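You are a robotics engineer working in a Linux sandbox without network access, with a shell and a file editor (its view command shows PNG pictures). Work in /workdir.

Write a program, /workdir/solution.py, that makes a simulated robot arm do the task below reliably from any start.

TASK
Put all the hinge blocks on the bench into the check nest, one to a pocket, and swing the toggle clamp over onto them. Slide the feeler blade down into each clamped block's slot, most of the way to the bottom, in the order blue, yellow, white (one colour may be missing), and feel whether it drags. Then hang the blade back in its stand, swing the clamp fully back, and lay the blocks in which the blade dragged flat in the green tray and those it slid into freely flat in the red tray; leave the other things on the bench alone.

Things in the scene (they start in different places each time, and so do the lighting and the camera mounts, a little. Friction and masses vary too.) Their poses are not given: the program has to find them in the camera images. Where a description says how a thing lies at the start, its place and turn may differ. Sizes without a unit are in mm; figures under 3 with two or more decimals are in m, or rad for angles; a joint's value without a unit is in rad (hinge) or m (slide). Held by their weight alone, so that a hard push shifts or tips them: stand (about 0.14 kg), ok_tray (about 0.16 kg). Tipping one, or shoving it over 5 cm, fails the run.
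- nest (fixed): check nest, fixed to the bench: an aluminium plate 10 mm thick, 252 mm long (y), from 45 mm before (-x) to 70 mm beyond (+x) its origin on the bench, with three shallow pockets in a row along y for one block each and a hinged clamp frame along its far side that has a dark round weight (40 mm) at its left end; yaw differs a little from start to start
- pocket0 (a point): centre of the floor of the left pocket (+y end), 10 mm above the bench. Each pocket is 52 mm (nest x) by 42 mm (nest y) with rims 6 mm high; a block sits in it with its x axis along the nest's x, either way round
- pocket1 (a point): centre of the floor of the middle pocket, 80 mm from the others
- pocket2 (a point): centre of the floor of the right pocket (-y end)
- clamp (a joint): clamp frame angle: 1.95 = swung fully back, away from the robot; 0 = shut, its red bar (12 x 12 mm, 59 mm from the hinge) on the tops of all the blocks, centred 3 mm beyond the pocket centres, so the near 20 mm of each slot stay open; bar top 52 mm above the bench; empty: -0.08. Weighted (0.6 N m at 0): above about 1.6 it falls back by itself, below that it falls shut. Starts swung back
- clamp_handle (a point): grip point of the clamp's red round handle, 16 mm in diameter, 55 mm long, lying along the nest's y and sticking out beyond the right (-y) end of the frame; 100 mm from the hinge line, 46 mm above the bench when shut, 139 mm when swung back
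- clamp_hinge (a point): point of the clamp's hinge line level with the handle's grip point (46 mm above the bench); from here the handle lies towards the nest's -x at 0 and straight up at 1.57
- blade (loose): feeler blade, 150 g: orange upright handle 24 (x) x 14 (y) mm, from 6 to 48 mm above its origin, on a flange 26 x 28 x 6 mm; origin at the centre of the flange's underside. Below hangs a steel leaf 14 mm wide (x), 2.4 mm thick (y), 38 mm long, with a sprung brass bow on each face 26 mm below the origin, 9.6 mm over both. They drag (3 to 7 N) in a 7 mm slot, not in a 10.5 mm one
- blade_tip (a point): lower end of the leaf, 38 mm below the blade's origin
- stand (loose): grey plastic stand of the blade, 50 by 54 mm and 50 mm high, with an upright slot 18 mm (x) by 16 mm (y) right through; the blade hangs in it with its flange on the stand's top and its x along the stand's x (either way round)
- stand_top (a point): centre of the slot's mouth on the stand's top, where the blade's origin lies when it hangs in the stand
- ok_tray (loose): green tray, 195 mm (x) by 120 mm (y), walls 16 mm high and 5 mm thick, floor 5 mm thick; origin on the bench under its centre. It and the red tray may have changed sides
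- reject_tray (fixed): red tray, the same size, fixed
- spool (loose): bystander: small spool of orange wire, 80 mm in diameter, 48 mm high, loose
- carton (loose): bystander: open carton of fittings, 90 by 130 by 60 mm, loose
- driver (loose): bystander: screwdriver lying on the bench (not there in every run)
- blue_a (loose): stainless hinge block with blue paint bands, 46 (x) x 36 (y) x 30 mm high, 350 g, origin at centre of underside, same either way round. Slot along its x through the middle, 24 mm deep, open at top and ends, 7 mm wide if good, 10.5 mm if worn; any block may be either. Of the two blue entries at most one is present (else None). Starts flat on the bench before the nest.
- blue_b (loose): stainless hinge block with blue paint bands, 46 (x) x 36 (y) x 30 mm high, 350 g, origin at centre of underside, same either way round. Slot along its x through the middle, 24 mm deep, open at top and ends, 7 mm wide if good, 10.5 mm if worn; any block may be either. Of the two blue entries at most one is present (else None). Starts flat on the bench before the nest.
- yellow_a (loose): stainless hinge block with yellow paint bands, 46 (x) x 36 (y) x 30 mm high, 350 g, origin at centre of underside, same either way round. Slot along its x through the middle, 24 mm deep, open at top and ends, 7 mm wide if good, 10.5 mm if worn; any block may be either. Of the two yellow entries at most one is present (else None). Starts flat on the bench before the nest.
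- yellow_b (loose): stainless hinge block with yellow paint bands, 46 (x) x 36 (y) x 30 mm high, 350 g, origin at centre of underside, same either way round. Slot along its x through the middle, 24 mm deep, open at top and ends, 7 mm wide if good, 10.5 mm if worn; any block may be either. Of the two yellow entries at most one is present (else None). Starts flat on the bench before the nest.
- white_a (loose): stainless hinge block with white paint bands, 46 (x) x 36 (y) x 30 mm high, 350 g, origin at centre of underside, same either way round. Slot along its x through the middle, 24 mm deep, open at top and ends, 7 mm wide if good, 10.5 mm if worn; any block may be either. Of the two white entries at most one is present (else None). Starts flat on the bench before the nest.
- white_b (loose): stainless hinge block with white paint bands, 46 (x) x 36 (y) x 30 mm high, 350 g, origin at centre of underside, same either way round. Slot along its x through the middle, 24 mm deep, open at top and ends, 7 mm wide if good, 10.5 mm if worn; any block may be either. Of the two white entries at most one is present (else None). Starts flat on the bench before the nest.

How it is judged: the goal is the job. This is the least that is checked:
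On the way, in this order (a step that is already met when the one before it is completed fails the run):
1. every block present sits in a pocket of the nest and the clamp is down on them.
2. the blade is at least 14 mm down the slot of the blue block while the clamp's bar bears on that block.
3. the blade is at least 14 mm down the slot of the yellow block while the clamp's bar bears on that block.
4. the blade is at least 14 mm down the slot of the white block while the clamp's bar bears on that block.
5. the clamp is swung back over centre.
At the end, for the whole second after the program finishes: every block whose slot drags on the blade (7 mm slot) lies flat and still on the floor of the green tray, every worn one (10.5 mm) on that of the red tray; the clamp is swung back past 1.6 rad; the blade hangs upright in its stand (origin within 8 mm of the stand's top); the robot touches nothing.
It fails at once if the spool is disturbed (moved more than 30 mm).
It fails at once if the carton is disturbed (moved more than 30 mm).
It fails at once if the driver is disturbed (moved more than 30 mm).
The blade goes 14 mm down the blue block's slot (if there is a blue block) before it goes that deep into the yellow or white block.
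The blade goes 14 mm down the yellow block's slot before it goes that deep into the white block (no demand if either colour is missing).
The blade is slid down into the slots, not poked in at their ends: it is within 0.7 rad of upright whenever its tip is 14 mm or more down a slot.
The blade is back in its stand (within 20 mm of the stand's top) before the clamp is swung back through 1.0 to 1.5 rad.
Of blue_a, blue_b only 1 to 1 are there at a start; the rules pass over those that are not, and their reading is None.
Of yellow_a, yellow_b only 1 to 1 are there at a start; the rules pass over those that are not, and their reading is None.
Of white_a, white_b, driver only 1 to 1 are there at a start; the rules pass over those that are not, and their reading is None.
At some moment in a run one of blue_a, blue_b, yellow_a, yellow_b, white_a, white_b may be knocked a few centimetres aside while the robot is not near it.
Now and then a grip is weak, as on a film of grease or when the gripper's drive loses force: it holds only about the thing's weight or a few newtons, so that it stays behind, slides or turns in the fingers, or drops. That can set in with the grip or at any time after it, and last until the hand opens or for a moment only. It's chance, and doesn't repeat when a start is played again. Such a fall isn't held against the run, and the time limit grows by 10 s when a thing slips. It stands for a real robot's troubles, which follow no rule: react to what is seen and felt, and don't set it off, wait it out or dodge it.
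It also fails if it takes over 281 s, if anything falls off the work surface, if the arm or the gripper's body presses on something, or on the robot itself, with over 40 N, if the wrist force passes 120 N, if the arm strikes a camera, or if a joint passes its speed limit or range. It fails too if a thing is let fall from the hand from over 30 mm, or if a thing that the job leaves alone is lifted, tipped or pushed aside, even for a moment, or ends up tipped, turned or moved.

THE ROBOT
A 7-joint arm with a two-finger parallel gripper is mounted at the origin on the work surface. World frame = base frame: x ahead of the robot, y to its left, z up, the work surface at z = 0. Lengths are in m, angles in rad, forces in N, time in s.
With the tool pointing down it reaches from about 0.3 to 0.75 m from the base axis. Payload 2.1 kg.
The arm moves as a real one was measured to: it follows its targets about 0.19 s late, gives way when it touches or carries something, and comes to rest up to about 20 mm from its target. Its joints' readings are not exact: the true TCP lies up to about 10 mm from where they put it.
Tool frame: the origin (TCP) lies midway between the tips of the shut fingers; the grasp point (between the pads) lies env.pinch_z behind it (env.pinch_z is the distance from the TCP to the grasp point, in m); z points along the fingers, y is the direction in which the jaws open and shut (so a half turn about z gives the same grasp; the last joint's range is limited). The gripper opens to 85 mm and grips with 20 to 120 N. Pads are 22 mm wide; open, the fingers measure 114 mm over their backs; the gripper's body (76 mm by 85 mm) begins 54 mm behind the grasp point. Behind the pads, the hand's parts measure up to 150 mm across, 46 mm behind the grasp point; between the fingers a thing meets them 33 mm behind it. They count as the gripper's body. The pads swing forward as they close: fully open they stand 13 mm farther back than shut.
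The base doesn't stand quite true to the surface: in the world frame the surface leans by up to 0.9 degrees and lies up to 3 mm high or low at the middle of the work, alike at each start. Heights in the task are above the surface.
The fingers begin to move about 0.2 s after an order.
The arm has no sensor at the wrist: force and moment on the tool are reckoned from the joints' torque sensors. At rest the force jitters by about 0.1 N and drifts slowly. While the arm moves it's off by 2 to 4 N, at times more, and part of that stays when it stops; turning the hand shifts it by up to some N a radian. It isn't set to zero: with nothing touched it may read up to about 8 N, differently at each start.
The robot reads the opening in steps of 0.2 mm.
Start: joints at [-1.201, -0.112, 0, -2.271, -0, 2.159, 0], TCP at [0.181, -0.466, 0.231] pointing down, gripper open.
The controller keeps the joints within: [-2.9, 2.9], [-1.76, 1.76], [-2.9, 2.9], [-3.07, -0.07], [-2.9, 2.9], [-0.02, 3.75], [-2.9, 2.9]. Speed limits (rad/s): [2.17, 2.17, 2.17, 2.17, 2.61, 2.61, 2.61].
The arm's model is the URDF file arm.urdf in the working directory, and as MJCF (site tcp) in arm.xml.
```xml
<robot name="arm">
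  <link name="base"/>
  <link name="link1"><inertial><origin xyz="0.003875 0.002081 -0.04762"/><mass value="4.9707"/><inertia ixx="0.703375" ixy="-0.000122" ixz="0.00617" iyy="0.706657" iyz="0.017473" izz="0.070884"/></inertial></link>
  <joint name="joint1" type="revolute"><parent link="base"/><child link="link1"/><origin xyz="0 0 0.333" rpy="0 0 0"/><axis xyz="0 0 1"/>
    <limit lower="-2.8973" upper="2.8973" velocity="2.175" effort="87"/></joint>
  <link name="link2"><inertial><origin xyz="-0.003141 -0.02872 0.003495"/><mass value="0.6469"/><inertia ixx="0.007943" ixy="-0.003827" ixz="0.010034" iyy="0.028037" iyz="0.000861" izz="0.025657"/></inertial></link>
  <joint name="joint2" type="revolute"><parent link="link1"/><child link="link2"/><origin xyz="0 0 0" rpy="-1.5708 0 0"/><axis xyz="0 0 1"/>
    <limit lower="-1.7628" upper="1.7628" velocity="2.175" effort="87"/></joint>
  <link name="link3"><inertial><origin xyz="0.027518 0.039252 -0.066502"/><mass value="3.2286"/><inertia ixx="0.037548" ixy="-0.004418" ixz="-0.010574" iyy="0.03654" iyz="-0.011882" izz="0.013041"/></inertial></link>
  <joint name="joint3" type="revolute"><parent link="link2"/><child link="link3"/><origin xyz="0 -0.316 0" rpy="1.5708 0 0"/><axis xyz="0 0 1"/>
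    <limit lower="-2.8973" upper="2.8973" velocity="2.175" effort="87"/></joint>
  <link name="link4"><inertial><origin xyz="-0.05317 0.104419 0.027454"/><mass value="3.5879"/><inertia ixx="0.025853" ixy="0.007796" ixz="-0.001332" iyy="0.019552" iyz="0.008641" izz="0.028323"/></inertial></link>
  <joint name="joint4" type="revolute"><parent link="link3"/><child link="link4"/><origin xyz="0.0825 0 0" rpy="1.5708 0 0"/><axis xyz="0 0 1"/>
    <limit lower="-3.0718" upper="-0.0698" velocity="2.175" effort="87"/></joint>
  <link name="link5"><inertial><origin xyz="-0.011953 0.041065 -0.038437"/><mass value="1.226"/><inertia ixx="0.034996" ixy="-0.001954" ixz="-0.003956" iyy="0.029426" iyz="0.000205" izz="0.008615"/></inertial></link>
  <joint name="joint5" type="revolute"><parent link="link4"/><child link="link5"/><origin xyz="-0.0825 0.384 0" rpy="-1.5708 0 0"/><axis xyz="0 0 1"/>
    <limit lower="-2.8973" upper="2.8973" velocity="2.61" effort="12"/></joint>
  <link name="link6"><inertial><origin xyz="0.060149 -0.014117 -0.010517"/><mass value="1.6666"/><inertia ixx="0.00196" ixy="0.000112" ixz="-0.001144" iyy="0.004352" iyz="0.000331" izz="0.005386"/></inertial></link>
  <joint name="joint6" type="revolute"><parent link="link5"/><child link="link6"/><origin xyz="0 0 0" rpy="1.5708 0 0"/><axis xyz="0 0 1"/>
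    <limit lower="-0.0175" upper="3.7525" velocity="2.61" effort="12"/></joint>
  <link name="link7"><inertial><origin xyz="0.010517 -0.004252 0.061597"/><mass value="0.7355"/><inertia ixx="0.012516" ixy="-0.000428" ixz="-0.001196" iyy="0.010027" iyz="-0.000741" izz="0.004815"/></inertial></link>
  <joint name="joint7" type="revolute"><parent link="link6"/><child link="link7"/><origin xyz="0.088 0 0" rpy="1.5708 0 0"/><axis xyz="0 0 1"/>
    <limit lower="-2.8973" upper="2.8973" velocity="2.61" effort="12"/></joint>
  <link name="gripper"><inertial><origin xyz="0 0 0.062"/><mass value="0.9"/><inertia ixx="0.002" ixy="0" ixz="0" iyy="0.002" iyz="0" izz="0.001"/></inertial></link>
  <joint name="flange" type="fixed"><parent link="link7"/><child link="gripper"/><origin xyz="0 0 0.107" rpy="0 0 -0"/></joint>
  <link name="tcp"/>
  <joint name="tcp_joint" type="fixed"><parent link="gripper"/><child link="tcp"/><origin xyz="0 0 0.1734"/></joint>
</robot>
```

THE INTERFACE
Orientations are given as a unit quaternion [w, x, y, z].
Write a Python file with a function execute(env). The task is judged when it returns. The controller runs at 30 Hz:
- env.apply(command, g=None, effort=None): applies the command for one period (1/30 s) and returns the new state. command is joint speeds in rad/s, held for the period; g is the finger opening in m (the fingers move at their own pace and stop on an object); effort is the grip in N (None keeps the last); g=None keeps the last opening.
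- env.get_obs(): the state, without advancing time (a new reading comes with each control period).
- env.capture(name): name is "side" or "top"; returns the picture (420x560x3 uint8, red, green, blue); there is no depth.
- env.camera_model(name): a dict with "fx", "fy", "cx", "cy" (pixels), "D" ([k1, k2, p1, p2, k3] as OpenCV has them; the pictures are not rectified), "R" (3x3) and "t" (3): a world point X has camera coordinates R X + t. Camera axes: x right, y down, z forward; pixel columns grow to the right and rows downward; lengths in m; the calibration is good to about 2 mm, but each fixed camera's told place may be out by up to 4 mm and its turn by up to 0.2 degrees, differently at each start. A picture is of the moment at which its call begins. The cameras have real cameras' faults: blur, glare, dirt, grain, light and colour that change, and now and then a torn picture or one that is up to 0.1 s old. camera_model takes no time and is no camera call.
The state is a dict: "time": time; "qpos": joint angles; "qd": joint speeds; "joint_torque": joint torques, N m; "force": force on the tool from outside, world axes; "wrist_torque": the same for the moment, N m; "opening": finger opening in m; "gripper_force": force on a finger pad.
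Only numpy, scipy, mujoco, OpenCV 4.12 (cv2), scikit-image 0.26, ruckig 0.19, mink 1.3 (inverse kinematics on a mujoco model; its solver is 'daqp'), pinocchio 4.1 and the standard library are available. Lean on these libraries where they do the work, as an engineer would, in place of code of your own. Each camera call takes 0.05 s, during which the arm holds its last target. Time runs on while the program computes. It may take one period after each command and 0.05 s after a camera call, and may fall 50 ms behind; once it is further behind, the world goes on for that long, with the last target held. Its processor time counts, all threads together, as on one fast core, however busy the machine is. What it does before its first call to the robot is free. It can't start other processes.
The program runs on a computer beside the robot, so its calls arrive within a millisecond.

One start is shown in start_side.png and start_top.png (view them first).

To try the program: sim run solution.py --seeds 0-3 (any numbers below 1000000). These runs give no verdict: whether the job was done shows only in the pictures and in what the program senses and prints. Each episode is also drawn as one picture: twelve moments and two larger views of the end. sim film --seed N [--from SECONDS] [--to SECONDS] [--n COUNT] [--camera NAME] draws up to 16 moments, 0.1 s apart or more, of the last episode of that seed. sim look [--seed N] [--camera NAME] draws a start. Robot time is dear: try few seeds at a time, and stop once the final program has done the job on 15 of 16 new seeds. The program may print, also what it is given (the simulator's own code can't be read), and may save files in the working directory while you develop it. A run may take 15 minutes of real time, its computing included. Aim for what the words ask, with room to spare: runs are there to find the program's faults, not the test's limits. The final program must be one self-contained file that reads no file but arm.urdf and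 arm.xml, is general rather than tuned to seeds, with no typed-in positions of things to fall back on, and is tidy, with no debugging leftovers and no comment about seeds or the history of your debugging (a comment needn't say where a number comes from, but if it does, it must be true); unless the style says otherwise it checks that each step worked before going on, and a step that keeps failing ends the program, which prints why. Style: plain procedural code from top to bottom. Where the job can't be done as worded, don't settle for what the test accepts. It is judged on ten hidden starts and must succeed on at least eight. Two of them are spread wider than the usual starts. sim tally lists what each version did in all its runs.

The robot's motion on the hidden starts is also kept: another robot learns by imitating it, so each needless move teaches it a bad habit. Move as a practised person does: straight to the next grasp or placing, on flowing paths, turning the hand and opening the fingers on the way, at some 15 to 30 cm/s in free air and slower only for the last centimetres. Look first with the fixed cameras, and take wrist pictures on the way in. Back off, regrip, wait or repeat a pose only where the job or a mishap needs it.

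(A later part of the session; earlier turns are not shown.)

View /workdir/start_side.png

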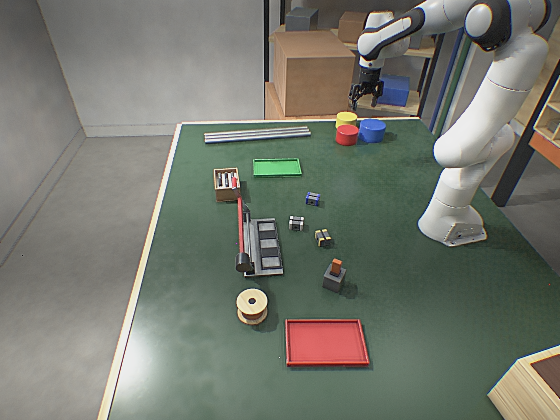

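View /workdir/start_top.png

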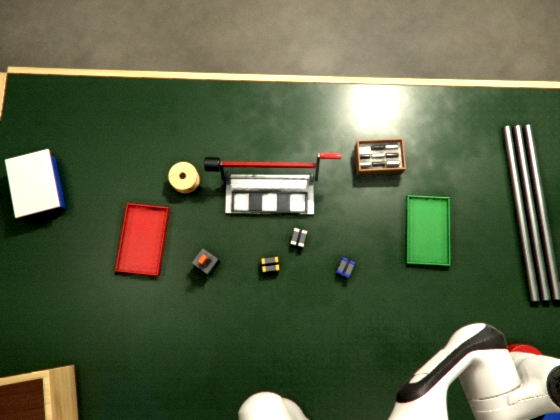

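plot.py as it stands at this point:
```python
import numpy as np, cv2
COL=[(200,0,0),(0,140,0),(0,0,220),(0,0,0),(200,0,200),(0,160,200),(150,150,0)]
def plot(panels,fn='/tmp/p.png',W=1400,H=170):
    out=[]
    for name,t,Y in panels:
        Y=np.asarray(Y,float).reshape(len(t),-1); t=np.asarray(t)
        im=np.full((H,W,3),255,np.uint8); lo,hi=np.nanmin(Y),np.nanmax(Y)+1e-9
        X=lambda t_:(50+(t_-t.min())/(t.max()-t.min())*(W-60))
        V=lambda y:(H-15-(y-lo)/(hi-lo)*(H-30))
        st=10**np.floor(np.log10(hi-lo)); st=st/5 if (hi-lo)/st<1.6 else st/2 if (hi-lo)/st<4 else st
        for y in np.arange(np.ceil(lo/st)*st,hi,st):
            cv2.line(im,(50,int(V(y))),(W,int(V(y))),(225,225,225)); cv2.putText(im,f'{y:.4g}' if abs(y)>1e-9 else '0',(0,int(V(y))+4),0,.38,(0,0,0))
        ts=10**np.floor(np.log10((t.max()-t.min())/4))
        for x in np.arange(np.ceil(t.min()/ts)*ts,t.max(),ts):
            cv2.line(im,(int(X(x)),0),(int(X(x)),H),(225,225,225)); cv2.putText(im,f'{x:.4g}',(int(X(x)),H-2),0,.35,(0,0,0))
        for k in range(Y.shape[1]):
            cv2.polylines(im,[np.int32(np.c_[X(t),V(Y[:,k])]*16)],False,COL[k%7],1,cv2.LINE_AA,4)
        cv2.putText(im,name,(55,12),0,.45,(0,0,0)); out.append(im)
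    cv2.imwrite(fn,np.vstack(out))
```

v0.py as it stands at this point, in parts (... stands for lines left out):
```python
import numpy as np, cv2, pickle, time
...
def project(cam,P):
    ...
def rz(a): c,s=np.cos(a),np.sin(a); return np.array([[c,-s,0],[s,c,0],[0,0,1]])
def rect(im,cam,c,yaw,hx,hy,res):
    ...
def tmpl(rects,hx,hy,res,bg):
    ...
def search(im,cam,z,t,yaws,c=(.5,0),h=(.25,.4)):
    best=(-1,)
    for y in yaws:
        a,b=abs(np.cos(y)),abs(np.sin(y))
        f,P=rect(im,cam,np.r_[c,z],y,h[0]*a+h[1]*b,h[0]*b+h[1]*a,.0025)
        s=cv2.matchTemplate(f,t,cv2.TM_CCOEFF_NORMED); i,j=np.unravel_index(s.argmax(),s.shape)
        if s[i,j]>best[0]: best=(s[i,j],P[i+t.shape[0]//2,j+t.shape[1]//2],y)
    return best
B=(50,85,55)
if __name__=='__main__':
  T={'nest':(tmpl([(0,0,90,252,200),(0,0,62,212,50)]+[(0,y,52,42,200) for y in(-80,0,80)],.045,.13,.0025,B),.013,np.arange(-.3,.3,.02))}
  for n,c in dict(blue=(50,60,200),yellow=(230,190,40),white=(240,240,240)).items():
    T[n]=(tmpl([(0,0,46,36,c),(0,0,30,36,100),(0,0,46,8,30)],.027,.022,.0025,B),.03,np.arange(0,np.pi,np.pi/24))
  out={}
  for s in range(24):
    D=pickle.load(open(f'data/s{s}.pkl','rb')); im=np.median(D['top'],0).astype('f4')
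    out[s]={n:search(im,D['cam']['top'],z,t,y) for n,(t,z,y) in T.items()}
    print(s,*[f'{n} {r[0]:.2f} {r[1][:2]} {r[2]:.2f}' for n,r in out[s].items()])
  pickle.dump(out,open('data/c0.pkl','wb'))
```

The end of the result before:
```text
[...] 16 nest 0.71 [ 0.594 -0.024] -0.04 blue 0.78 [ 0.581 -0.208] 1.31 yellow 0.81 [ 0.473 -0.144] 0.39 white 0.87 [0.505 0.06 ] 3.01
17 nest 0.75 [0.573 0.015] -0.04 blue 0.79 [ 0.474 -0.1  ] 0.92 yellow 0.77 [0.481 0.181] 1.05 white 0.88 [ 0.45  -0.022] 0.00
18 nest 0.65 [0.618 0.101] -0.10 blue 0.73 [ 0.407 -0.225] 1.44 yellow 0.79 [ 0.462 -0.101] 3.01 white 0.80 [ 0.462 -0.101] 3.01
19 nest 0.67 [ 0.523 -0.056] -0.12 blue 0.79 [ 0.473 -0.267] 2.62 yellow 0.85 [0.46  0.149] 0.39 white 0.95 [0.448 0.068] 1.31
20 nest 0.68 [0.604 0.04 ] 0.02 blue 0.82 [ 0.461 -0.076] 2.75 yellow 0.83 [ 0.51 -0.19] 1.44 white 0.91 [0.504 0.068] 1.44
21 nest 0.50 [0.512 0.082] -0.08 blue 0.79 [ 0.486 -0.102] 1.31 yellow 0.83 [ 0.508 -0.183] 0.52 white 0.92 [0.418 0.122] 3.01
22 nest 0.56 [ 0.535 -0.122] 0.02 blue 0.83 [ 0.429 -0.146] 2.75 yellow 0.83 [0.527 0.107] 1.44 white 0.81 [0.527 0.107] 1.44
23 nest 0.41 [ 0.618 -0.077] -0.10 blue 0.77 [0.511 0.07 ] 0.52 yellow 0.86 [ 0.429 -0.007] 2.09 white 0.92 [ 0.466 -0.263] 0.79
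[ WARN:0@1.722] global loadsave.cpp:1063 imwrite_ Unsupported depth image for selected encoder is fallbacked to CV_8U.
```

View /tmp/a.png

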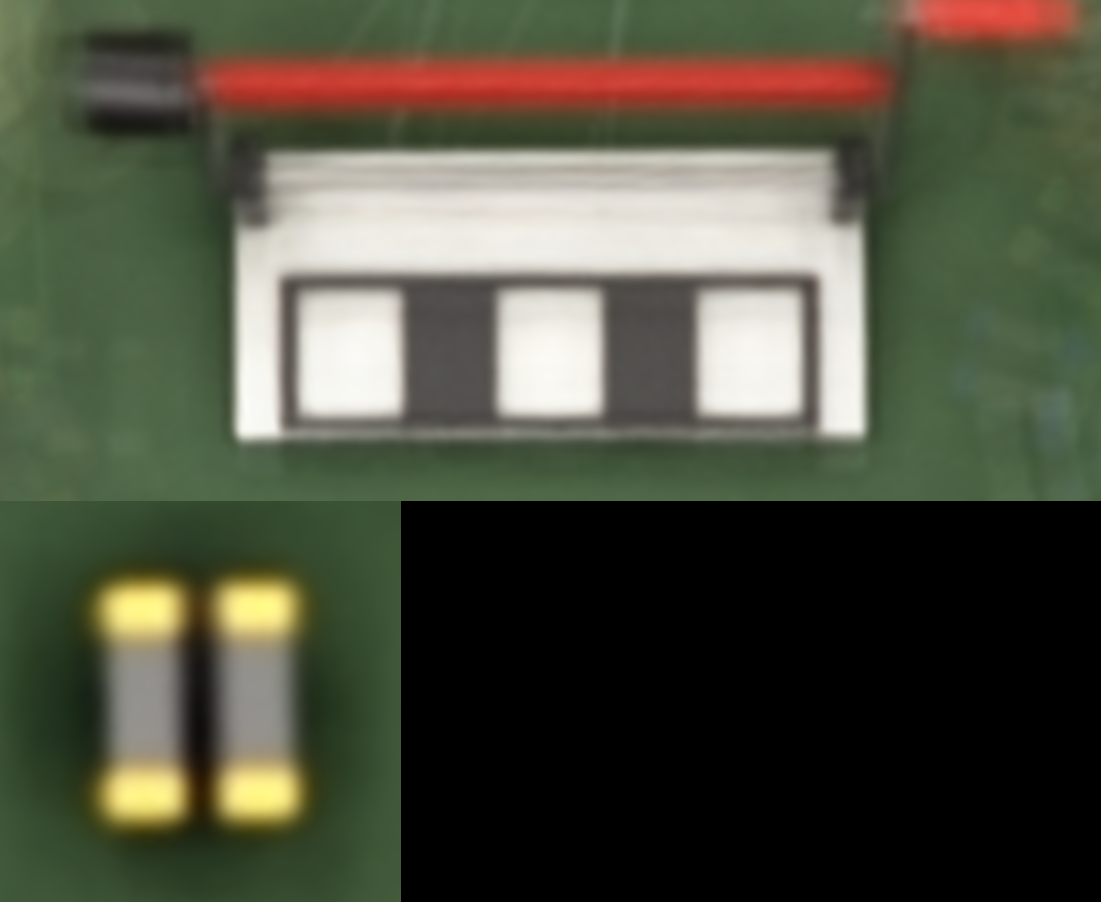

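```bash
cd /workdir; cat > v1.py <<'E'
import numpy as np, cv2, pickle, time
cv2.setNumThreads(1)
np.set_printoptions(precision=3,suppress=True,linewidth=190)
from v0 import project,rz,rect,tmpl,search,B
from scipy.spatial.transform import Rotation as Rot
CUBE=np.array([[[s,-1,-1],[s,s,-s],[s,1,1],[s,-s,s]] for s in(1,-1)],float)
CUBE=np.concatenate([np.roll(CUBE,k,2) for k in range(3)])
def box(mat,x,y,z):
    lo,hi=np.array([x,y,z],float).T/1e3
    return [(q,mat,k) for k,q in enumerate((lo+hi)/2+CUBE*abs(hi-lo)/2)]
def rod(mat,a,b,r,n=12,r2=None):
    a,b=np.array(a)/1e3,np.array(b)/1e3; w=(b-a)/np.linalg.norm(b-a); u=np.cross(w,[1,0,0] if abs(w[0])<.9 else [0,1,0]); u/=np.linalg.norm(u); v=np.cross(w,u)
    t=np.arange(n+2)*2*np.pi/n; ring=(np.outer(np.cos(t),u)+np.outer(np.sin(t),v))/1e3
    A,Bb=a+ring*r,b+ring*(r2 or r)
    f=[(np.array([A[i],A[i+1],Bb[i+1],Bb[i]]),mat,i*4//n) for i in range(n)]
    for i in range(0,n,2): f+=[(np.array([b,Bb[i],Bb[i+1],Bb[i+2]]),mat,4),(np.array([a,A[i+2],A[i+1],A[i]]),mat,5)]
    return f
def model(parts):
    Q=np.array([f[0] for p in parts[0:] for f in p[1]]); mats=sorted({f[1] for p in parts for f in p[1]})
    return dict(quads=Q,mats=mats,label=np.array([1+6*mats.index(f[1])+f[2] for p in parts for f in p[1]]),
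      layer=np.array([p[0] for p in parts for f in p[1]]),
      centre=np.array([np.mean([f[0] for f in p[1]],(0,1)) for p in parts for f in p[1]]))
def draw(cam,M,R,t,roi,ss):
    Q=M['quads']@R.T+t; eye=-cam['R'].T@cam['t']
    n=np.cross(Q[:,2]-Q[:,0],Q[:,3]-Q[:,1]); vis=np.flatnonzero(((eye-Q[:,0])*n).sum(1)>0)
    dist=np.linalg.norm(M['centre'][vis]@R.T+t-eye,axis=1)
    vis=vis[np.argsort(M['layer'][vis]-dist,kind='stable')]
    uv=np.rint((((project(cam,Q[vis])-roi[:2]+.5)*ss)-.5)*16).astype(np.int32)
    L=np.zeros((roi[3]*ss,roi[2]*ss),np.uint8)
    for p,l in zip(uv,M['label'][vis].tolist()): cv2.fillConvexPoly(L,p,l,8,4)
    return L
SIG={'top':1.05,'side':.8}
def fit(im,cam,M,pose,x0,steps,sig=1.,ss=4,iters=6,margin=3,hide=None,dbg=None):
    x=np.array(x0,float); R,t=pose(x); uv=project(cam,M['quads'].reshape(-1,3)@R.T+t)
    lo=np.maximum(np.floor(uv.min(0))-6,0).astype(int); hi=np.minimum(np.ceil(uv.max(0))+7,im.shape[1::-1]).astype(int)
    roi=np.r_[lo,hi-lo]; w,h=roi[2:]; I=im[lo[1]:hi[1],lo[0]:hi[0]].reshape(-1,3)
    K=1+6*len(M['mats']); pix=(np.arange(h*ss)[:,None]//ss*w+np.arange(w*ss)//ss)*K
    gx,gy=[g.ravel() for g in np.meshgrid(np.linspace(-1,1,w),np.linspace(-1,1,h))]
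    wt=np.ones(h*w)
    for it in range(iters):
        L=draw(cam,M,*pose(x),roi,ss)
        C=np.bincount((pix+L).ravel(),minlength=h*w*K).reshape(h,w,K).astype('f4')/ss**2
        use=cv2.dilate((C[...,0]<.9).astype('u1'),np.ones((2*margin-1,)*2,'u1')).ravel()>0
        on=np.flatnonzero(C.sum((0,1))>0); C=cv2.GaussianBlur(C[...,on],(0,0),sig).reshape(h*w,-1)[use]
        G=((on[:,None]+5)//6==np.arange(len(M['mats'])+1)).astype('f4')
        A=np.c_[C,C[:,0]*gx[use],C[:,0]*gy[use]]; W=wt[use]; Iu=I[use]
        P=np.eye(A.shape[1])*1e-3; P[:len(on),:len(on)]+=.1*(np.eye(len(on))-G/np.maximum(G.sum(0),1)@G.T)
        Hi=np.linalg.inv(A.T@(A*W[:,None])+P); col=Hi@(A.T@(Iu*W[:,None])); r=Iu-A@col
        e=(r*r).sum(1); s2=np.median(e); wt[:]=1; wt[use]=W=1/(1+e/(5*s2))
        lut=np.zeros((256,1,3),'f4'); lut[:,0]=col[0]
        lut[1:K,0]=np.repeat((G.T@col[:len(on)]/np.maximum(G.sum(0),1)[:,None])[1:],6,0); lut[on,0]=col[:len(on)]
        lut8=lut.clip(0,255).astype('u1')
        def img(L): return cv2.GaussianBlur(cv2.resize(cv2.LUT(cv2.merge([L]*3),lut8),(w,h),interpolation=cv2.INTER_AREA).astype('f4'),(0,0),sig).reshape(-1,3)[use]
        J=[]
        for k,s in enumerate(steps):
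            dx=np.eye(len(x))[k]*s; j=(img(draw(cam,M,*pose(x+dx),roi,ss))-img(draw(cam,M,*pose(x-dx),roi,ss)))/2
            J.append(j-A@(Hi@(A.T@(j*W[:,None]))))
        J=np.array(J); Jw=(J*W[:,None]).reshape(len(x),-1); H=Jw@J.reshape(len(x),-1).T
        d=np.linalg.solve(H+np.eye(len(x))*s2*.05,Jw@r.ravel()).clip(-2.5,2.5); x+=d*steps
        if abs(d).max()<.1: break
    score=1-(e*W).sum()/((((Iu-np.average(Iu,0,W))**2).sum(1))*W).sum()
    if dbg is not None:
        m=np.zeros((h*w,3)); m[use]=A@col; dbg.append(np.vstack([I.reshape(h,w,3),m.reshape(h,w,3)]))
    return dict(x=x,score=score,cost=np.mean(e),lut=lut[:,0],it=it)
def block(band=10,slot=8.7):
    P=[(0,box('slot',(-23,23),(-slot/2,slot/2),(0,6)))]
    for s in(-1,1):
        for mat,x in(('paint',(-23,band-23)),('steel',(band-23,23-band)),('paint',(23-band,23))):
            f=box(mat,x,(s*slot/2,s*18),(0,30)); k=3 if s>0 else 2
            f[k]=(f[k][0],'slot',k); P.append((1,f))
    return model(P)
def swing(f,a):
    R=Rot.from_euler('y',a).as_matrix(); return [(q@R.T+[.062,0,.046],m,k) for q,m,k in f]
def nest(a=1.95,rim=6,front=-35,hy=-165,by=128,rr=5,wy=152):
    P=[(0,box('plate',(front,80),(-126,126),(0,10)))]
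    P+=[(1,box('rim',(s*26,s*(26+rim)),(-101-rim,101+rim),(10,16))) for s in(-1,1)]
    P+=[(1,box('rim',(-26,26),(s*p,s*q),(10,16))) for s in(-1,1) for p,q in((21,59),(101,101+rim))]
    P+=[(2,box('post',(52,72),(s*113,s*125),(10,54))) for s in(-1,1)]
    P+=[(2,rod('shaft',(62,-113,46),(62,113,46),rr,8))]
    P+=[(3,swing(box('red',(-65,-53),(-by,by),(-6,6)),a)),(3,swing(rod('red',(-100,hy-27.5,0),(-100,hy+27.5,0),8,8),a))]
    P+=[(3,swing(rod('post',(-59,wy-18,0),(-59,wy+18,0),20,12),a))]
    P+=[(3,swing(box('post',(-108,8),(hy+27.5,hy+33),(-7,7)),a))]
    return model(P)
def stand(blade=True):
    P=[(0,box('stand',(-25,25),(-27,27),(0,50))),(1,box('flange',(-13,13),(-14,14),(50,56))),(2,box('orange',(-12,12),(-7,7),(56,98)))]
    return model(P)
def flat(x): return rz(x[2]),np.array([x[0],x[1],0])
def load(s):
    D=pickle.load(open(f'data/s{s}.pkl','rb'))
    return D['cam'],{n:cv2.GaussianBlur(np.median(D[n],0).astype('f4'),(0,0),.6) for n in('top','side')}
def mont(dbg,n,f=4,fn='/tmp/a.png'):
    h=max(d.shape[0] for d in dbg); w=max(d.shape[1] for d in dbg)+1
    d=[np.pad(x,((0,h-x.shape[0]),(0,w-x.shape[1]),(0,0))) for x in dbg]; d+=[d[0]*0]*(-len(d)%n)
    cv2.imwrite(fn,cv2.resize(np.vstack([np.hstack(d[i:i+n]) for i in range(0,len(d),n)]).clip(0,255).astype('u1')[:,:,::-1],None,fx=f,fy=f,interpolation=cv2.INTER_CUBIC))
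if __name__=='__main__':
    o=pickle.load(open('data/c0.pkl','rb')); N=nest(); Bk=block(); db=[];dn=[]; res={}
    for s in range(24):
        cam,im=load(s); row=[]
        for n,M,st,ss in(('nest',N,[.0015,.0015,.012],3),('blue',Bk,[.0012,.0012,.05],5),('yellow',Bk,[.0012,.0012,.05],5)):
            x=np.r_[o[s][n][1][:2],o[s][n][2]]; t0=time.time()
            a=fit(im['top'],cam['top'],M,flat,x,st,SIG['top'],ss,dbg=dn if n=='nest' else db)
            b=fit(im['side'],cam['side'],M,flat,a['x'],st,SIG['side'],ss,iters=10,dbg=dn if n=='nest' else db)
            res[s,n]=(a['x'],b['x'])
            row.append(f"{a['score']:.2f} {b['score']:.2f} {(b['x']-a['x'])*1e3} {a['it']} {b['it']} {time.time()-t0:.2f}|")
        print(s,*row)
    pickle.dump(res,open('data/c1.pkl','wb'))
    mont(db[:48],12); mont(dn[:6],3,3,'/tmp/b.png')
E
export OMP_NUM_THREADS=1 OPENBLAS_NUM_THREADS=1; python3 v1.py | sed 's/  */ /g'
```

View /tmp/a.png

View /tmp/b.png

```text
0 0.97 0.92 [-4.253 4.205 -1.972] 2 6 0.08| 0.96 0.94 [-4.969 0.256 -0.203] 2 3 0.02| 0.96 0.92 [-5.047 0.923 11.813] 4 4 0.02|
1 0.98 0.91 [ 3.114 -5.551 -1.699] 3 6 0.09| 0.96 0.92 [ 3.149 -6.657 -4.688] 2 4 0.02| 0.97 0.94 [ 3.189 -6.95 16.776] 2 3 0.02|
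2 0.95 0.87 [ 0.668 8.509 -1.786] 2 4 0.06| 0.97 0.93 [1.253 5.778 9.668] 2 4 0.02| 0.97 0.90 [ 1.592 6.294 19.622] 2 3 0.02|
3 0.93 0.86 [-2.334 2.833 -0.09 ] 1 3 0.04| 0.98 0.92 [-1.204 0.194 -2.277] 2 2 0.01| 0.97 0.93 [-1.478 0.9 2.924] 2 2 0.01|
4 0.91 0.89 [5.935 7.767 6.689] 3 5 0.07| 0.96 0.89 [ 4.871 4.71 23.615] 1 3 0.01| 0.95 0.90 [6.038 5.563 4.292] 2 4 0.02|
5 0.98 0.94 [1.961 2.208 1.065] 3 3 0.07| 0.97 0.93 [ 1.702 0.524 19.21 ] 1 2 0.01| 0.97 0.93 [ 2.26 0.245 21.95 ] 2 2 0.01|
6 0.95 0.88 [ 1.251 4.567 -6.629] 4 3 0.07| 0.95 0.96 [ 0.83 3.951 -0.014] 2 3 0.01| 0.96 0.93 [ 0.838 3.049 -22.384] 3 2 0.02|
7 0.97 0.92 [ 2.422 1.756 -0.198] 2 3 0.05| 0.97 0.96 [ 1.893 0.945 10.71 ] 2 5 0.02| 0.97 0.93 [1.796 1.621 7.981] 2 2 0.01|
8 0.98 0.92 [-2.545 -3.065 1.277] 3 3 0.06| 0.96 0.81 [ -1.779 -3.382 -18.964] 2 6 0.02| 0.97 0.91 [-3.411 -4.729 16.981] 2 3 0.01|
9 0.98 0.90 [-3.022 9.743 1.829] 3 4 0.06| 0.96 0.91 [-1.676 5.993 24.997] 3 4 0.02| 0.96 0.88 [-2.471 7.261 10.547] 5 9 0.03|
10 0.98 0.90 [-0.223 7.623 8.503] 3 4 0.06| 0.96 0.95 [ -1.071 4.692 -17.173] 2 3 0.02| 0.95 0.92 [-1.438 5.258 2.383] 2 4 0.02|
11 0.95 0.87 [ 8.236 -0.701 -0.163] 3 6 0.07| 0.91 0.94 [ 6.664 -3.964 -27.99 ] 3 4 0.02| 0.91 0.95 [ 5.895 -2.874 4.201] 2 3 0.01|
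12 0.97 0.92 [ 0.671 -1.038 4.86 ] 3 2 0.05| 0.98 0.93 [ 2.994 -4.542 9.208] 2 5 0.02| 0.97 0.91 [ 1.952 -3.513 24.733] 1 5 0.02|
13 0.94 0.91 [-4.823 -0.088 -5.991] 3 4 0.07| 0.97 0.95 [-5.325 -2.315 31.817] 2 3 0.01| 0.97 0.91 [-5.894 -2.531 20.585] 2 4 0.02|
14 0.95 0.89 [ 2.215 -2.511 0.496] 4 3 0.07| 0.97 0.95 [ 4.214 -2.36 29.063] 3 5 0.02| 0.98 0.94 [ 3.531 -4.731 -22.35 ] 2 2 0.01|
15 0.96 0.93 [-0.839 1.126 -4.293] 2 2 0.05| 0.97 0.95 [-1.624 0.068 6.692] 2 2 0.01| 0.97 0.96 [-1.875 -0.034 4.037] 1 3 0.01|
16 0.98 0.92 [ 6.764 -0.848 8.133] 2 7 0.07| 0.97 0.91 [ 6.775 -0.024 23.323] 2 5 0.02| 0.96 0.92 [ 5.738 -2.727 -11.038] 4 4 0.02|
17 0.98 0.91 [ 6.182 -6.451 1.684] 2 7 0.06| 0.97 0.91 [ 5.459 -9.503 -3.09 ] 3 5 0.02| 0.97 0.92 [ 4.703 -7.688 0.191] 3 4 0.02|
18 0.97 0.92 [ 1.002 5.246 -1.569] 3 3 0.06| 0.93 0.95 [ 3.27 6.181 -19.185] 5 5 0.02| 0.96 0.96 [0.866 5.293 0.674] 2 5 0.02|
19 0.98 0.94 [ 4.455 -6.013 9.685] 3 7 0.07| 0.98 0.90 [ 1.725 -7.763 16.375] 3 5 0.02| 0.96 0.89 [ 2.346 -5.62 4.568] 2 4 0.02|
20 0.97 0.90 [4.849 1.28 3.908] 3 5 0.07| 0.96 0.93 [3.489 0.099 6.846] 1 4 0.01| 0.97 0.92 [ 3.764 -0.393 23.628] 3 4 0.02|
21 0.91 0.86 [-9.613 -1.985 1.323] 5 9 0.11| 0.97 0.90 [-6.439 -1.209 9.453] 2 4 0.02| 0.97 0.91 [-6.886 -1.264 1.011] 1 4 0.01|
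22 0.94 0.88 [-0.911 1.655 2.518] 3 2 0.05| 0.96 0.93 [-0.586 0.381 11.038] 2 1 0.01| 0.97 0.92 [-0.686 0.622 -2.223] 1 2 0.01|
23 0.92 0.91 [-5.607 3.49 -2.796] 5 5 0.08| 0.98 0.94 [-1.16 1.212 -2.419] 2 1 0.01| 0.98 0.92 [-0.797 0.719 -0.184] 2 1 0.01|
```

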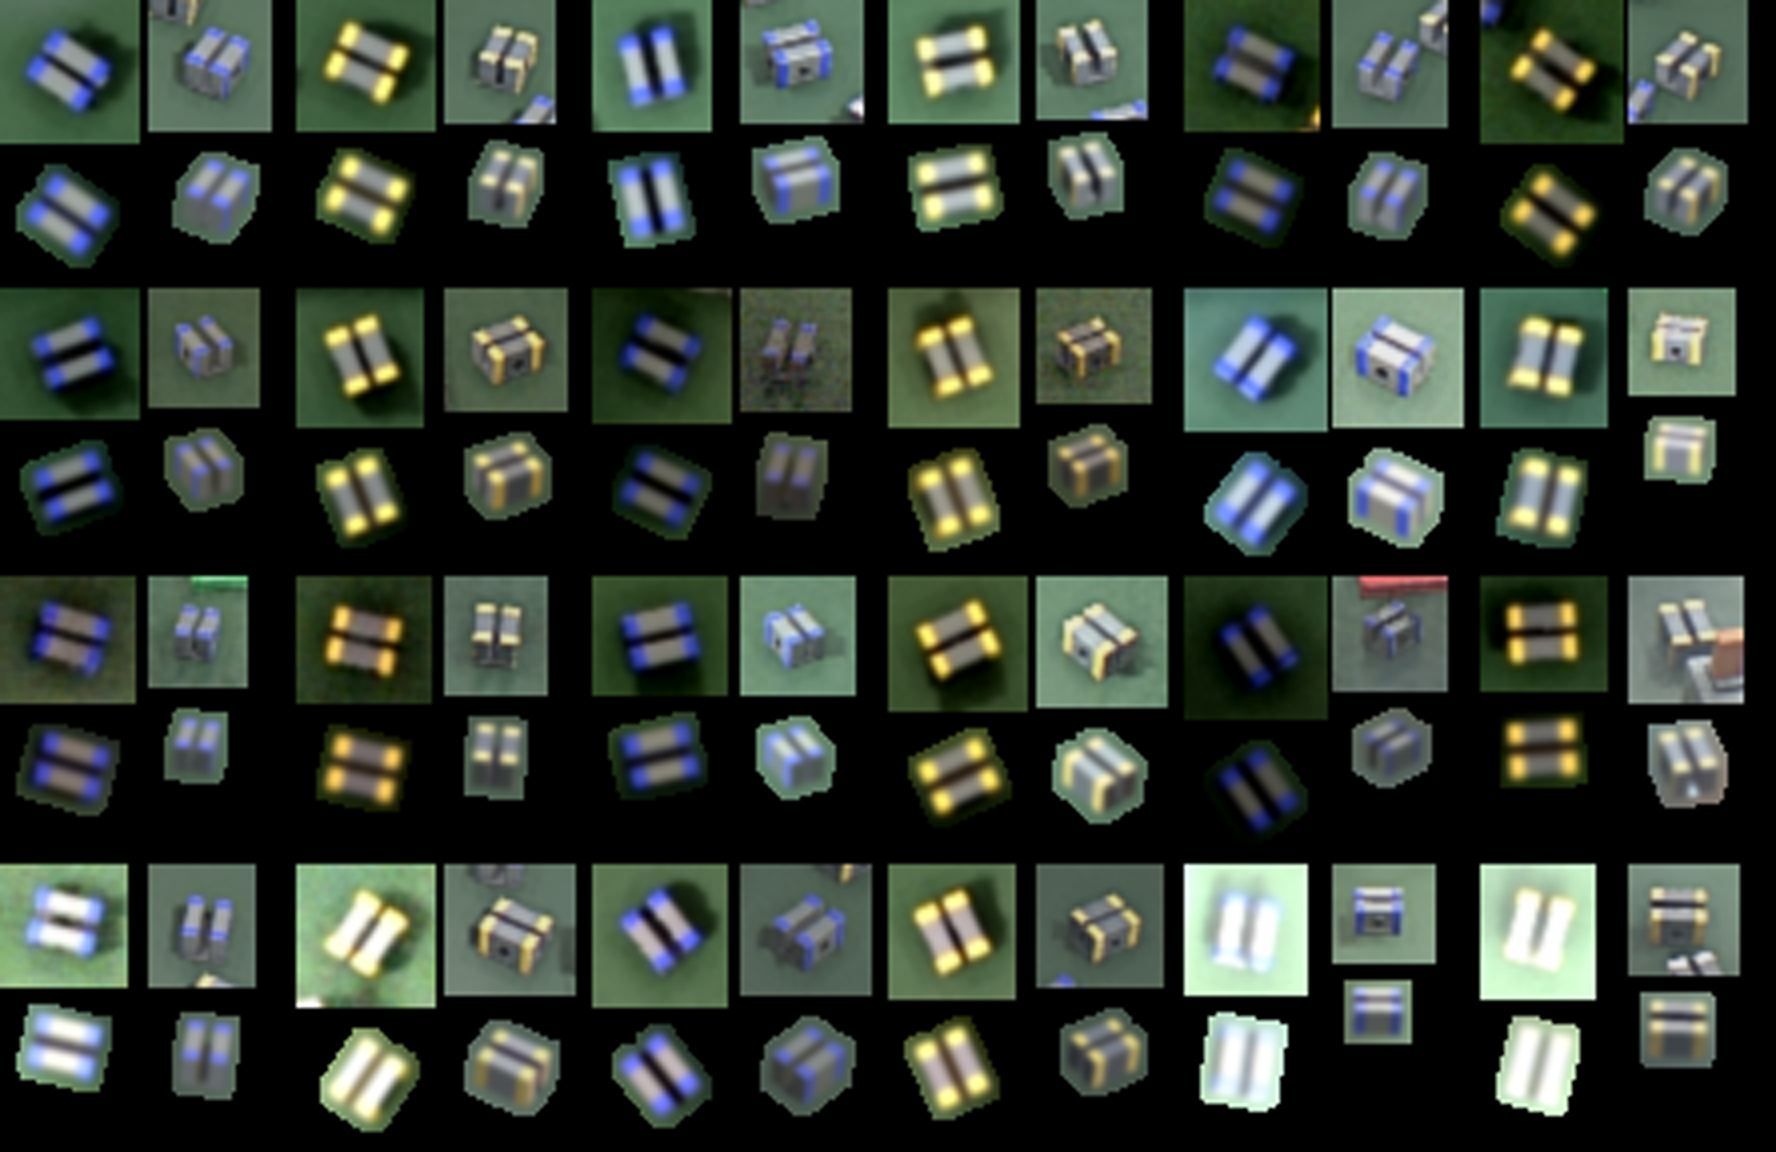

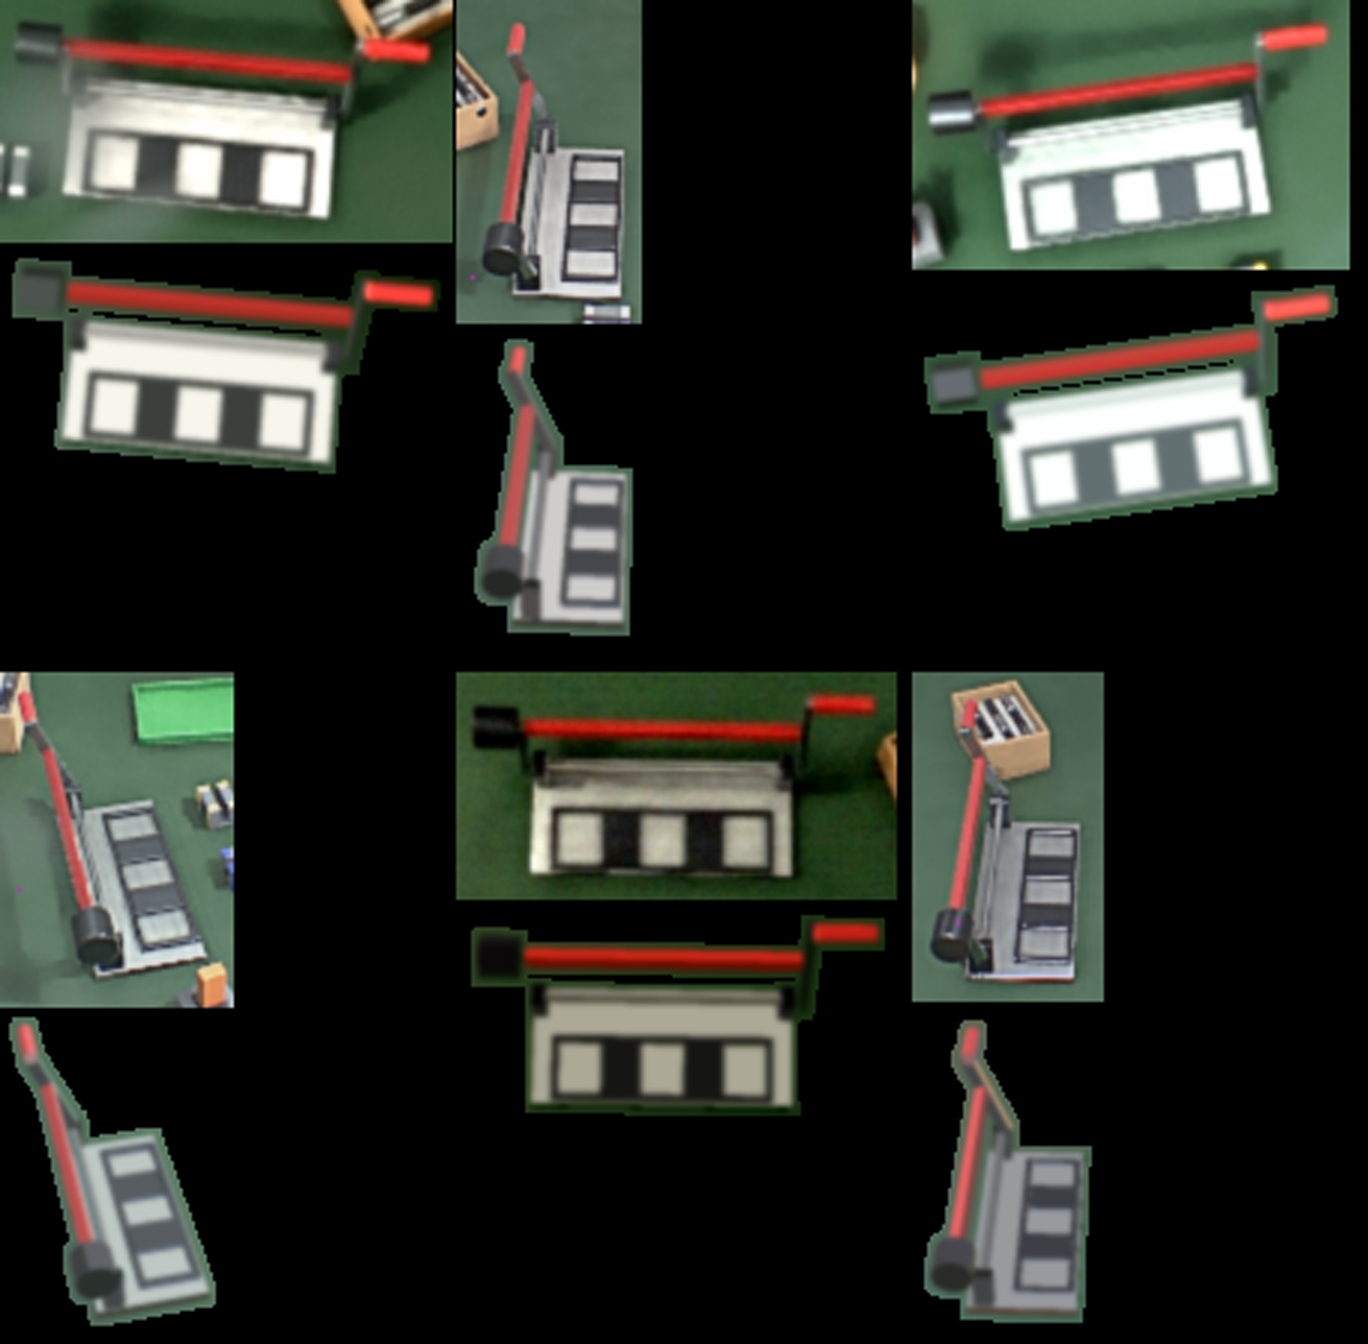

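```bash
cd /workdir; export OMP_NUM_THREADS=1 OPENBLAS_NUM_THREADS=1; cat > tune.py <<'E'
from v1 import *
from multiprocessing import Pool
res=pickle.load(open('data/c1.pkl','rb')); S=[0,2,5,6,7,8,10,12,13,15,17,19]; DD={s:load(s) for s in S}
def nest2(p):
    a=p['a']; rim=p['rim']
    P=[(0,box('plate',(p['front'],p['back']),(-126,126),(0,10)))]
    P+=[(1,box('rim',(s*26,s*(26+rim)),(-101-rim,101+rim),(10,16))) for s in(-1,1)]
    P+=[(1,box('rim',(-26,26),(s*u,s*q),(10,16))) for s in(-1,1) for u,q in((21,59),(101,101+rim))]
    P+=[(2,box('post',(p['p0'],p['p1']),(s*p['py0'],s*p['py1']),(10,p['pz']))) for s in(-1,1)]
    P+=[(2,rod('shaft',(62,-113,46),(62,113,46),p['rr'],8))]
    P+=[(3,swing(box('red',(-65,-53),(-p['by'],p['by']),(-6,6)),a)),(3,swing(rod('red',(-100,p['hy']-27.5,0),(-100,p['hy']+27.5,0),8,8),a))]
    P+=[(3,swing(rod('weight',(-59,p['wy']-p['wl'],0),(-59,p['wy']+p['wl'],0),20,12),a))]
    P+=[(3,swing(box('arm',(-104,6),(-p['ay']-2.5,-p['ay']+2.5),(-6,6)),a))]
    return model(P)
def ev(a):
    p,s=a; M=nest2(p); cam,im=DD[s]; c=0
    for k,n in enumerate(('top','side')):
        r=fit(im[n],cam[n],M,flat,res[s,'nest'][k],[.0015,.0015,.012],p['s'+n],4,iters=3); c+=np.log(r['cost'])
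    return c
p=dict(a=1.95,rim=6,front=-35,back=80,p0=52,p1=72,py0=113,py1=125,pz=54,rr=5,by=128,hy=-165,wy=152,wl=18,ay=134,stop=1.05,sside=.8)
st={k:2 for k in p}; st.update(a=.02,rim=.7,front=1,back=1,rr=1,stop=.1,sside=.08,hy=1.5,p0=3,p1=3,pz=3)
with Pool(4) as P:
    f=lambda p:np.mean(P.map(ev,[(p,s) for s in S])); b=f(p)
    for r in range(3):
        for k in p:
            for sg in(1,-1):
                while True:
                    q=dict(p); q[k]+=sg*st[k]; c=f(q)
                    if c<b-.002: p,b=q,c
                    else: break
        print(b,p,flush=True)
E
time python3 tune.py
python3 -c "
from v1 import *
res=pickle.load(open('data/c1.pkl','rb'))
A=[];b=[]
for (s,n),(a,c) in res.items():
    if n=='nest': continue
    cam=load(s)[0]; e={k:-cam[k]['R'].T@cam[k]['t'] for k in cam}; p=np.r_[a[:2],.025]
    g=(p-e['top'])[:2]/(p-e['top'])[2]-(p-e['side'])[:2]/(p-e['side'])[2]
    A.append([1,a[0]-.5,a[1]]); b.append(g@(c-a)[:2]/(g@g))
print(e); print(np.linalg.lstsq(A,b,rcond=None)[0]*1e3,np.std(b))
"
```

```bash
cd /workdir; export OMP_NUM_THREADS=1 OPENBLAS_NUM_THREADS=1; cat > ctl.py <<'E'
import numpy as np, mujoco
from types import SimpleNamespace
from scipy.spatial.transform import Rotation as Rot
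DT=1/30
MODEL=mujoco.MjModel.from_xml_path('arm.xml'); DATA=mujoco.MjData(MODEL)
KQ=np.array([40,30,50,25,35,25,10.]); KX=np.array([400,400,400,15,15,15.])
DQ=np.array([5.7,7.7,5.7,5.1,3.7,2.5,1.3]); DX=np.array([35,35,35,2,2,2.])
FRICTION=np.array([.78,.88,.78,.87,.82,.62,.35]); BIAS=np.array([.08,-.78,.1,.4,.1,.02,-.03])
def fk(q):
    DATA.qpos[:]=q; mujoco.mj_kinematics(MODEL,DATA); mujoco.mj_comPos(MODEL,DATA)
    J=np.zeros((6,7)); mujoco.mj_jacSite(MODEL,DATA,J[:3],J[3:],0)
    return DATA.site_xpos[0].copy(), DATA.site_xmat[0].reshape(3,3).copy(), J
def down(y): return Rot.from_euler('z',y).as_matrix()@np.diag([1,-1,-1.])
def ik(p,R,q):
    q=q.copy()
    for i in range(30):
        p0,R0,J=fk(q); e=np.r_[p-p0,Rot.from_matrix(R@R0.T).as_rotvec(),-q[2]]
        if abs(e).max()<1e-6: break
        d=np.linalg.solve(np.vstack([J,np.eye(7)[2]]),e); q+=d/max(1,abs(d).max()/.4)
    return q
PAR=dict(kp=1.0,ki=3.0,ke=6.,v0=.012,fc=.85,lead=2,dl=.04)
def start(env):
    o=env.get_obs()
    return SimpleNamespace(env=env,obs=o,target=o['qpos'].copy(),refs=[o['qpos'].copy()]*4,integ=np.zeros(7),fr=np.zeros(7),log=[])
def step(a,qn,g=None):
    P=PAR; a.refs=a.refs[1:]+[qn]; r=a.refs; q=a.obs['qpos']
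    # r[0] is due now; the torque ordered now acts between r[1] and r[3]
    v=(r[3]-r[1])/(2*DT); acc=(r[3]-2*r[2]+r[1])/DT**2
    e=r[0]-q; de=(r[1]-r[0])/DT-a.obs['qd']
    _,_,J=fk(r[2]); mujoco.mj_crb(MODEL,DATA); Ma=np.zeros(7); mujoco.mj_mulM(MODEL,DATA,Ma,acc)
    K=np.diag(KQ)+J.T@(KX[:,None]*J); D=np.diag(DQ)+J.T@(DX[:,None]*J)
    ep=e+P['dl']*de
    a.fr+=.6*(np.tanh((v+P['ke']*ep)/P['v0'])-a.fr)
    a.integ+=P['ki']*DT*(K@e)
    tau=Ma+D@v+P['fc']*FRICTION*a.fr+BIAS+a.integ
    T=r[2]+P['kp']*ep+np.linalg.solve(K,tau)
    a.obs=a.env.apply((T-a.target)/DT,g); a.target=T
    a.log.append(dict(a.obs,T=T.copy(),ref=r[1].copy(),integ=a.integ.copy()))
def go(a,p,y,dur,g=None,wait=.5):
    p0,R0,_=fk(a.refs[-1]); y0=np.arctan2(R0[1,0],R0[0,0]); n=int(dur*30)
    for i in range(1,n+1):
        s=i/n; s=10*s**3-15*s**4+6*s**5; step(a,ik(p0+(np.array(p)-p0)*s,down(y0+(y-y0)*s),a.refs[-1]),g)
    for i in range(int(wait*30)): step(a,a.refs[-1],g)
E
cat > osim.py <<'E'
from ctl import *
import ctl, pickle
from plot import plot
class Env:
    def __init__(s,fs=1,seed=0,delay=.042):
        s.m=mujoco.MjModel.from_xml_path('arm.xml'); s.m.opt.gravity[:]=0; s.m.opt.timestep=1/600; s.m.opt.integrator=3
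        rg=np.random.default_rng(seed); s.rg=rg
        s.m.dof_frictionloss[:]=FRICTION*fs*(1+(seed>0)*rg.uniform(-.15,.15,7)); s.m.dof_damping[:]=DQ; s.m.dof_solimp[:,:2]=.999; s.m.dof_solref[:,0]=.004
        s.d=mujoco.MjData(s.m); s.d.qpos[:]=[-1.201,-.1058,0,-2.2747,0,2.159,0]; s.T=s.d.qpos.copy(); s.buf=[s.T.copy()]*int(delay*600); s.b=BIAS+(seed>0)*rg.normal(0,.15,7)*FRICTION; s.J=np.zeros((6,7)); mujoco.mj_forward(s.m,s.d)
    def get_obs(s): return dict(time=s.d.time,qpos=s.d.qpos+s.rg.normal(0,1e-5,7),qd=s.d.qvel+s.rg.normal(0,.002,7))
    def apply(s,c,g=None,e=None):
        for i in range(20):
            s.T=s.T+c/600; s.buf.append(s.T); T=s.buf.pop(0); J=s.J; mujoco.mj_jacSite(s.m,s.d,J[:3],J[3:],0); e=T-s.d.qpos
            s.d.qfrc_applied[:]=KQ*e+J.T@(KX*(J@e)-DX*(J@s.d.qvel))-s.b+s.d.qfrc_bias; mujoco.mj_step(s.m,s.d)
        return s.get_obs()
def prog(a):
    ends=[]
    for p,y,d in(([.42,-.1,.12],.5,2.2),([.42,-.1,.02],.5,.9),([.42,-.1,.08],.5,.7),([.55,.08,.05],0,1.3),([.553,.077,.05],0,.3),([.553,.077,.02],0,1.5),([.552,.079,.02],0,.3),([.55,.08,.1],0,.7)):
        go(a,p,y,d); ends.append(len(a.log)-15)
    return ends
def errs(L): return np.array([fk(l['qpos'])[0]-fk(l['ref'])[0] for l in L])*1e3
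if __name__=='__main__':
    L=pickle.load(open('data/id0.pkl','rb'))['log']
    for dl in(.03,.042,.055,.07):
        e=Env(delay=dl); print(dl,np.std([e.apply((l['T']-e.T)*30)['qpos']-l['qpos'] for l in L],0)*1e3)
    from scipy.optimize import minimize
    from multiprocessing import Pool
    keys=['kp','ki','ke','v0','fc','dl']
    def one(z):
        x,fs,sd=z; PAR.update(zip(keys,np.exp(x))); a=start(Env(fs,sd,.055)); en=prog(a); E=np.linalg.norm(errs(a.log),axis=1)
        T=np.array([l['T'] for l in a.log]); return E.mean()+np.mean([E[i+4:i+15].mean() for i in en])+300*np.abs(np.diff(T,2,0)).mean()
    with Pool(4) as P:
        f=lambda x:np.mean(P.map(one,[(x,.8,1),(x,1,2),(x,1.2,3),(x,1,4)]))
        x0=np.log([PAR[k] for k in keys]); print(f(x0))
        r=minimize(f,x0,method='Nelder-Mead',options=dict(maxfev=150,initial_simplex=np.vstack([x0,x0+np.eye(6)*.5])))
    PAR.update(zip(keys,np.exp(r.x))); print(r.fun,PAR); pan=[]
    for fs,sd in((.8,1),(1,2),(1.2,3)):
        a=start(Env(fs,sd,.055)); prog(a); t=[l['time'] for l in a.log]; pan+=[('e',t,errs(a.log)),('T-ref',t,np.clip([l['T']-l['ref'] for l in a.log],-.06,.06))]
    plot(pan)
E
time python3 osim.py
```

View /tmp/p.png

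```text
14.231952363997566 {'a': 1.95, 'rim': 6, 'front': -34, 'back': 80, 'p0': 52, 'p1': 75, 'py0': 109, 'py1': 123, 'pz': 51, 'rr': 5, 'by': 128, 'hy': -162.0, 'wy': 154, 'wl': 18, 'ay': 132, 'stop': 1.05, 'sside': 0.5600000000000002}
14.21859170767946 {'a': 1.95, 'rim': 6, 'front': -33, 'back': 80, 'p0': 52, 'p1': 75, 'py0': 109, 'py1': 123, 'pz': 51, 'rr': 5, 'by': 128, 'hy': -162.0, 'wy': 154, 'wl': 18, 'ay': 132, 'stop': 1.05, 'sside': 0.48000000000000015}
14.184924810688502 {'a': 1.95, 'rim': 5.3, 'front': -33, 'back': 80, 'p0': 52, 'p1': 75, 'py0': 111, 'py1': 123, 'pz': 51, 'rr': 5, 'by': 128, 'hy': -162.0, 'wy': 154, 'wl': 18, 'ay': 132, 'stop': 0.9500000000000001, 'sside': 0.48000000000000015}
{'top': array([0.279, 0.02 , 1.541]), 'side': array([0.639, 0.878, 0.862])}
[-0.195 -7.638  0.633] 0.0034289611138834594

real	0m14.908s
user	0m46.289s
sys	0m0.661s
```

```text
0.03 [ 5.57057305  3.05978847  1.77120792  3.17001598  3.29103951  7.41788133
 13.71976226]
0.042 [3.85198095 2.40717736 1.52752099 2.89530588 2.69738426 6.62867834
 9.44269568]
0.055 [2.00576462 2.03699381 1.33069461 2.74639681 2.1386197  5.8910191
 4.61932282]
0.07 [1.29406398 2.3235943  1.26285245 2.82114546 1.80824425 5.35712984
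 1.7167047 ]
2.48390909624281
1.8722971831931372 {'kp': np.float64(1.6793468431144754), 'ki': np.float64(2.641590823029304), 'ke': np.float64(7.0427940659114165), 'v0': np.float64(0.009270654893386387), 'fc': np.float64(0.9953380914575497), 'lead': 2, 'dl': np.float64(0.032512322858503834)}

real	0m35.515s
user	2m2.144s
sys	0m0.489s
```

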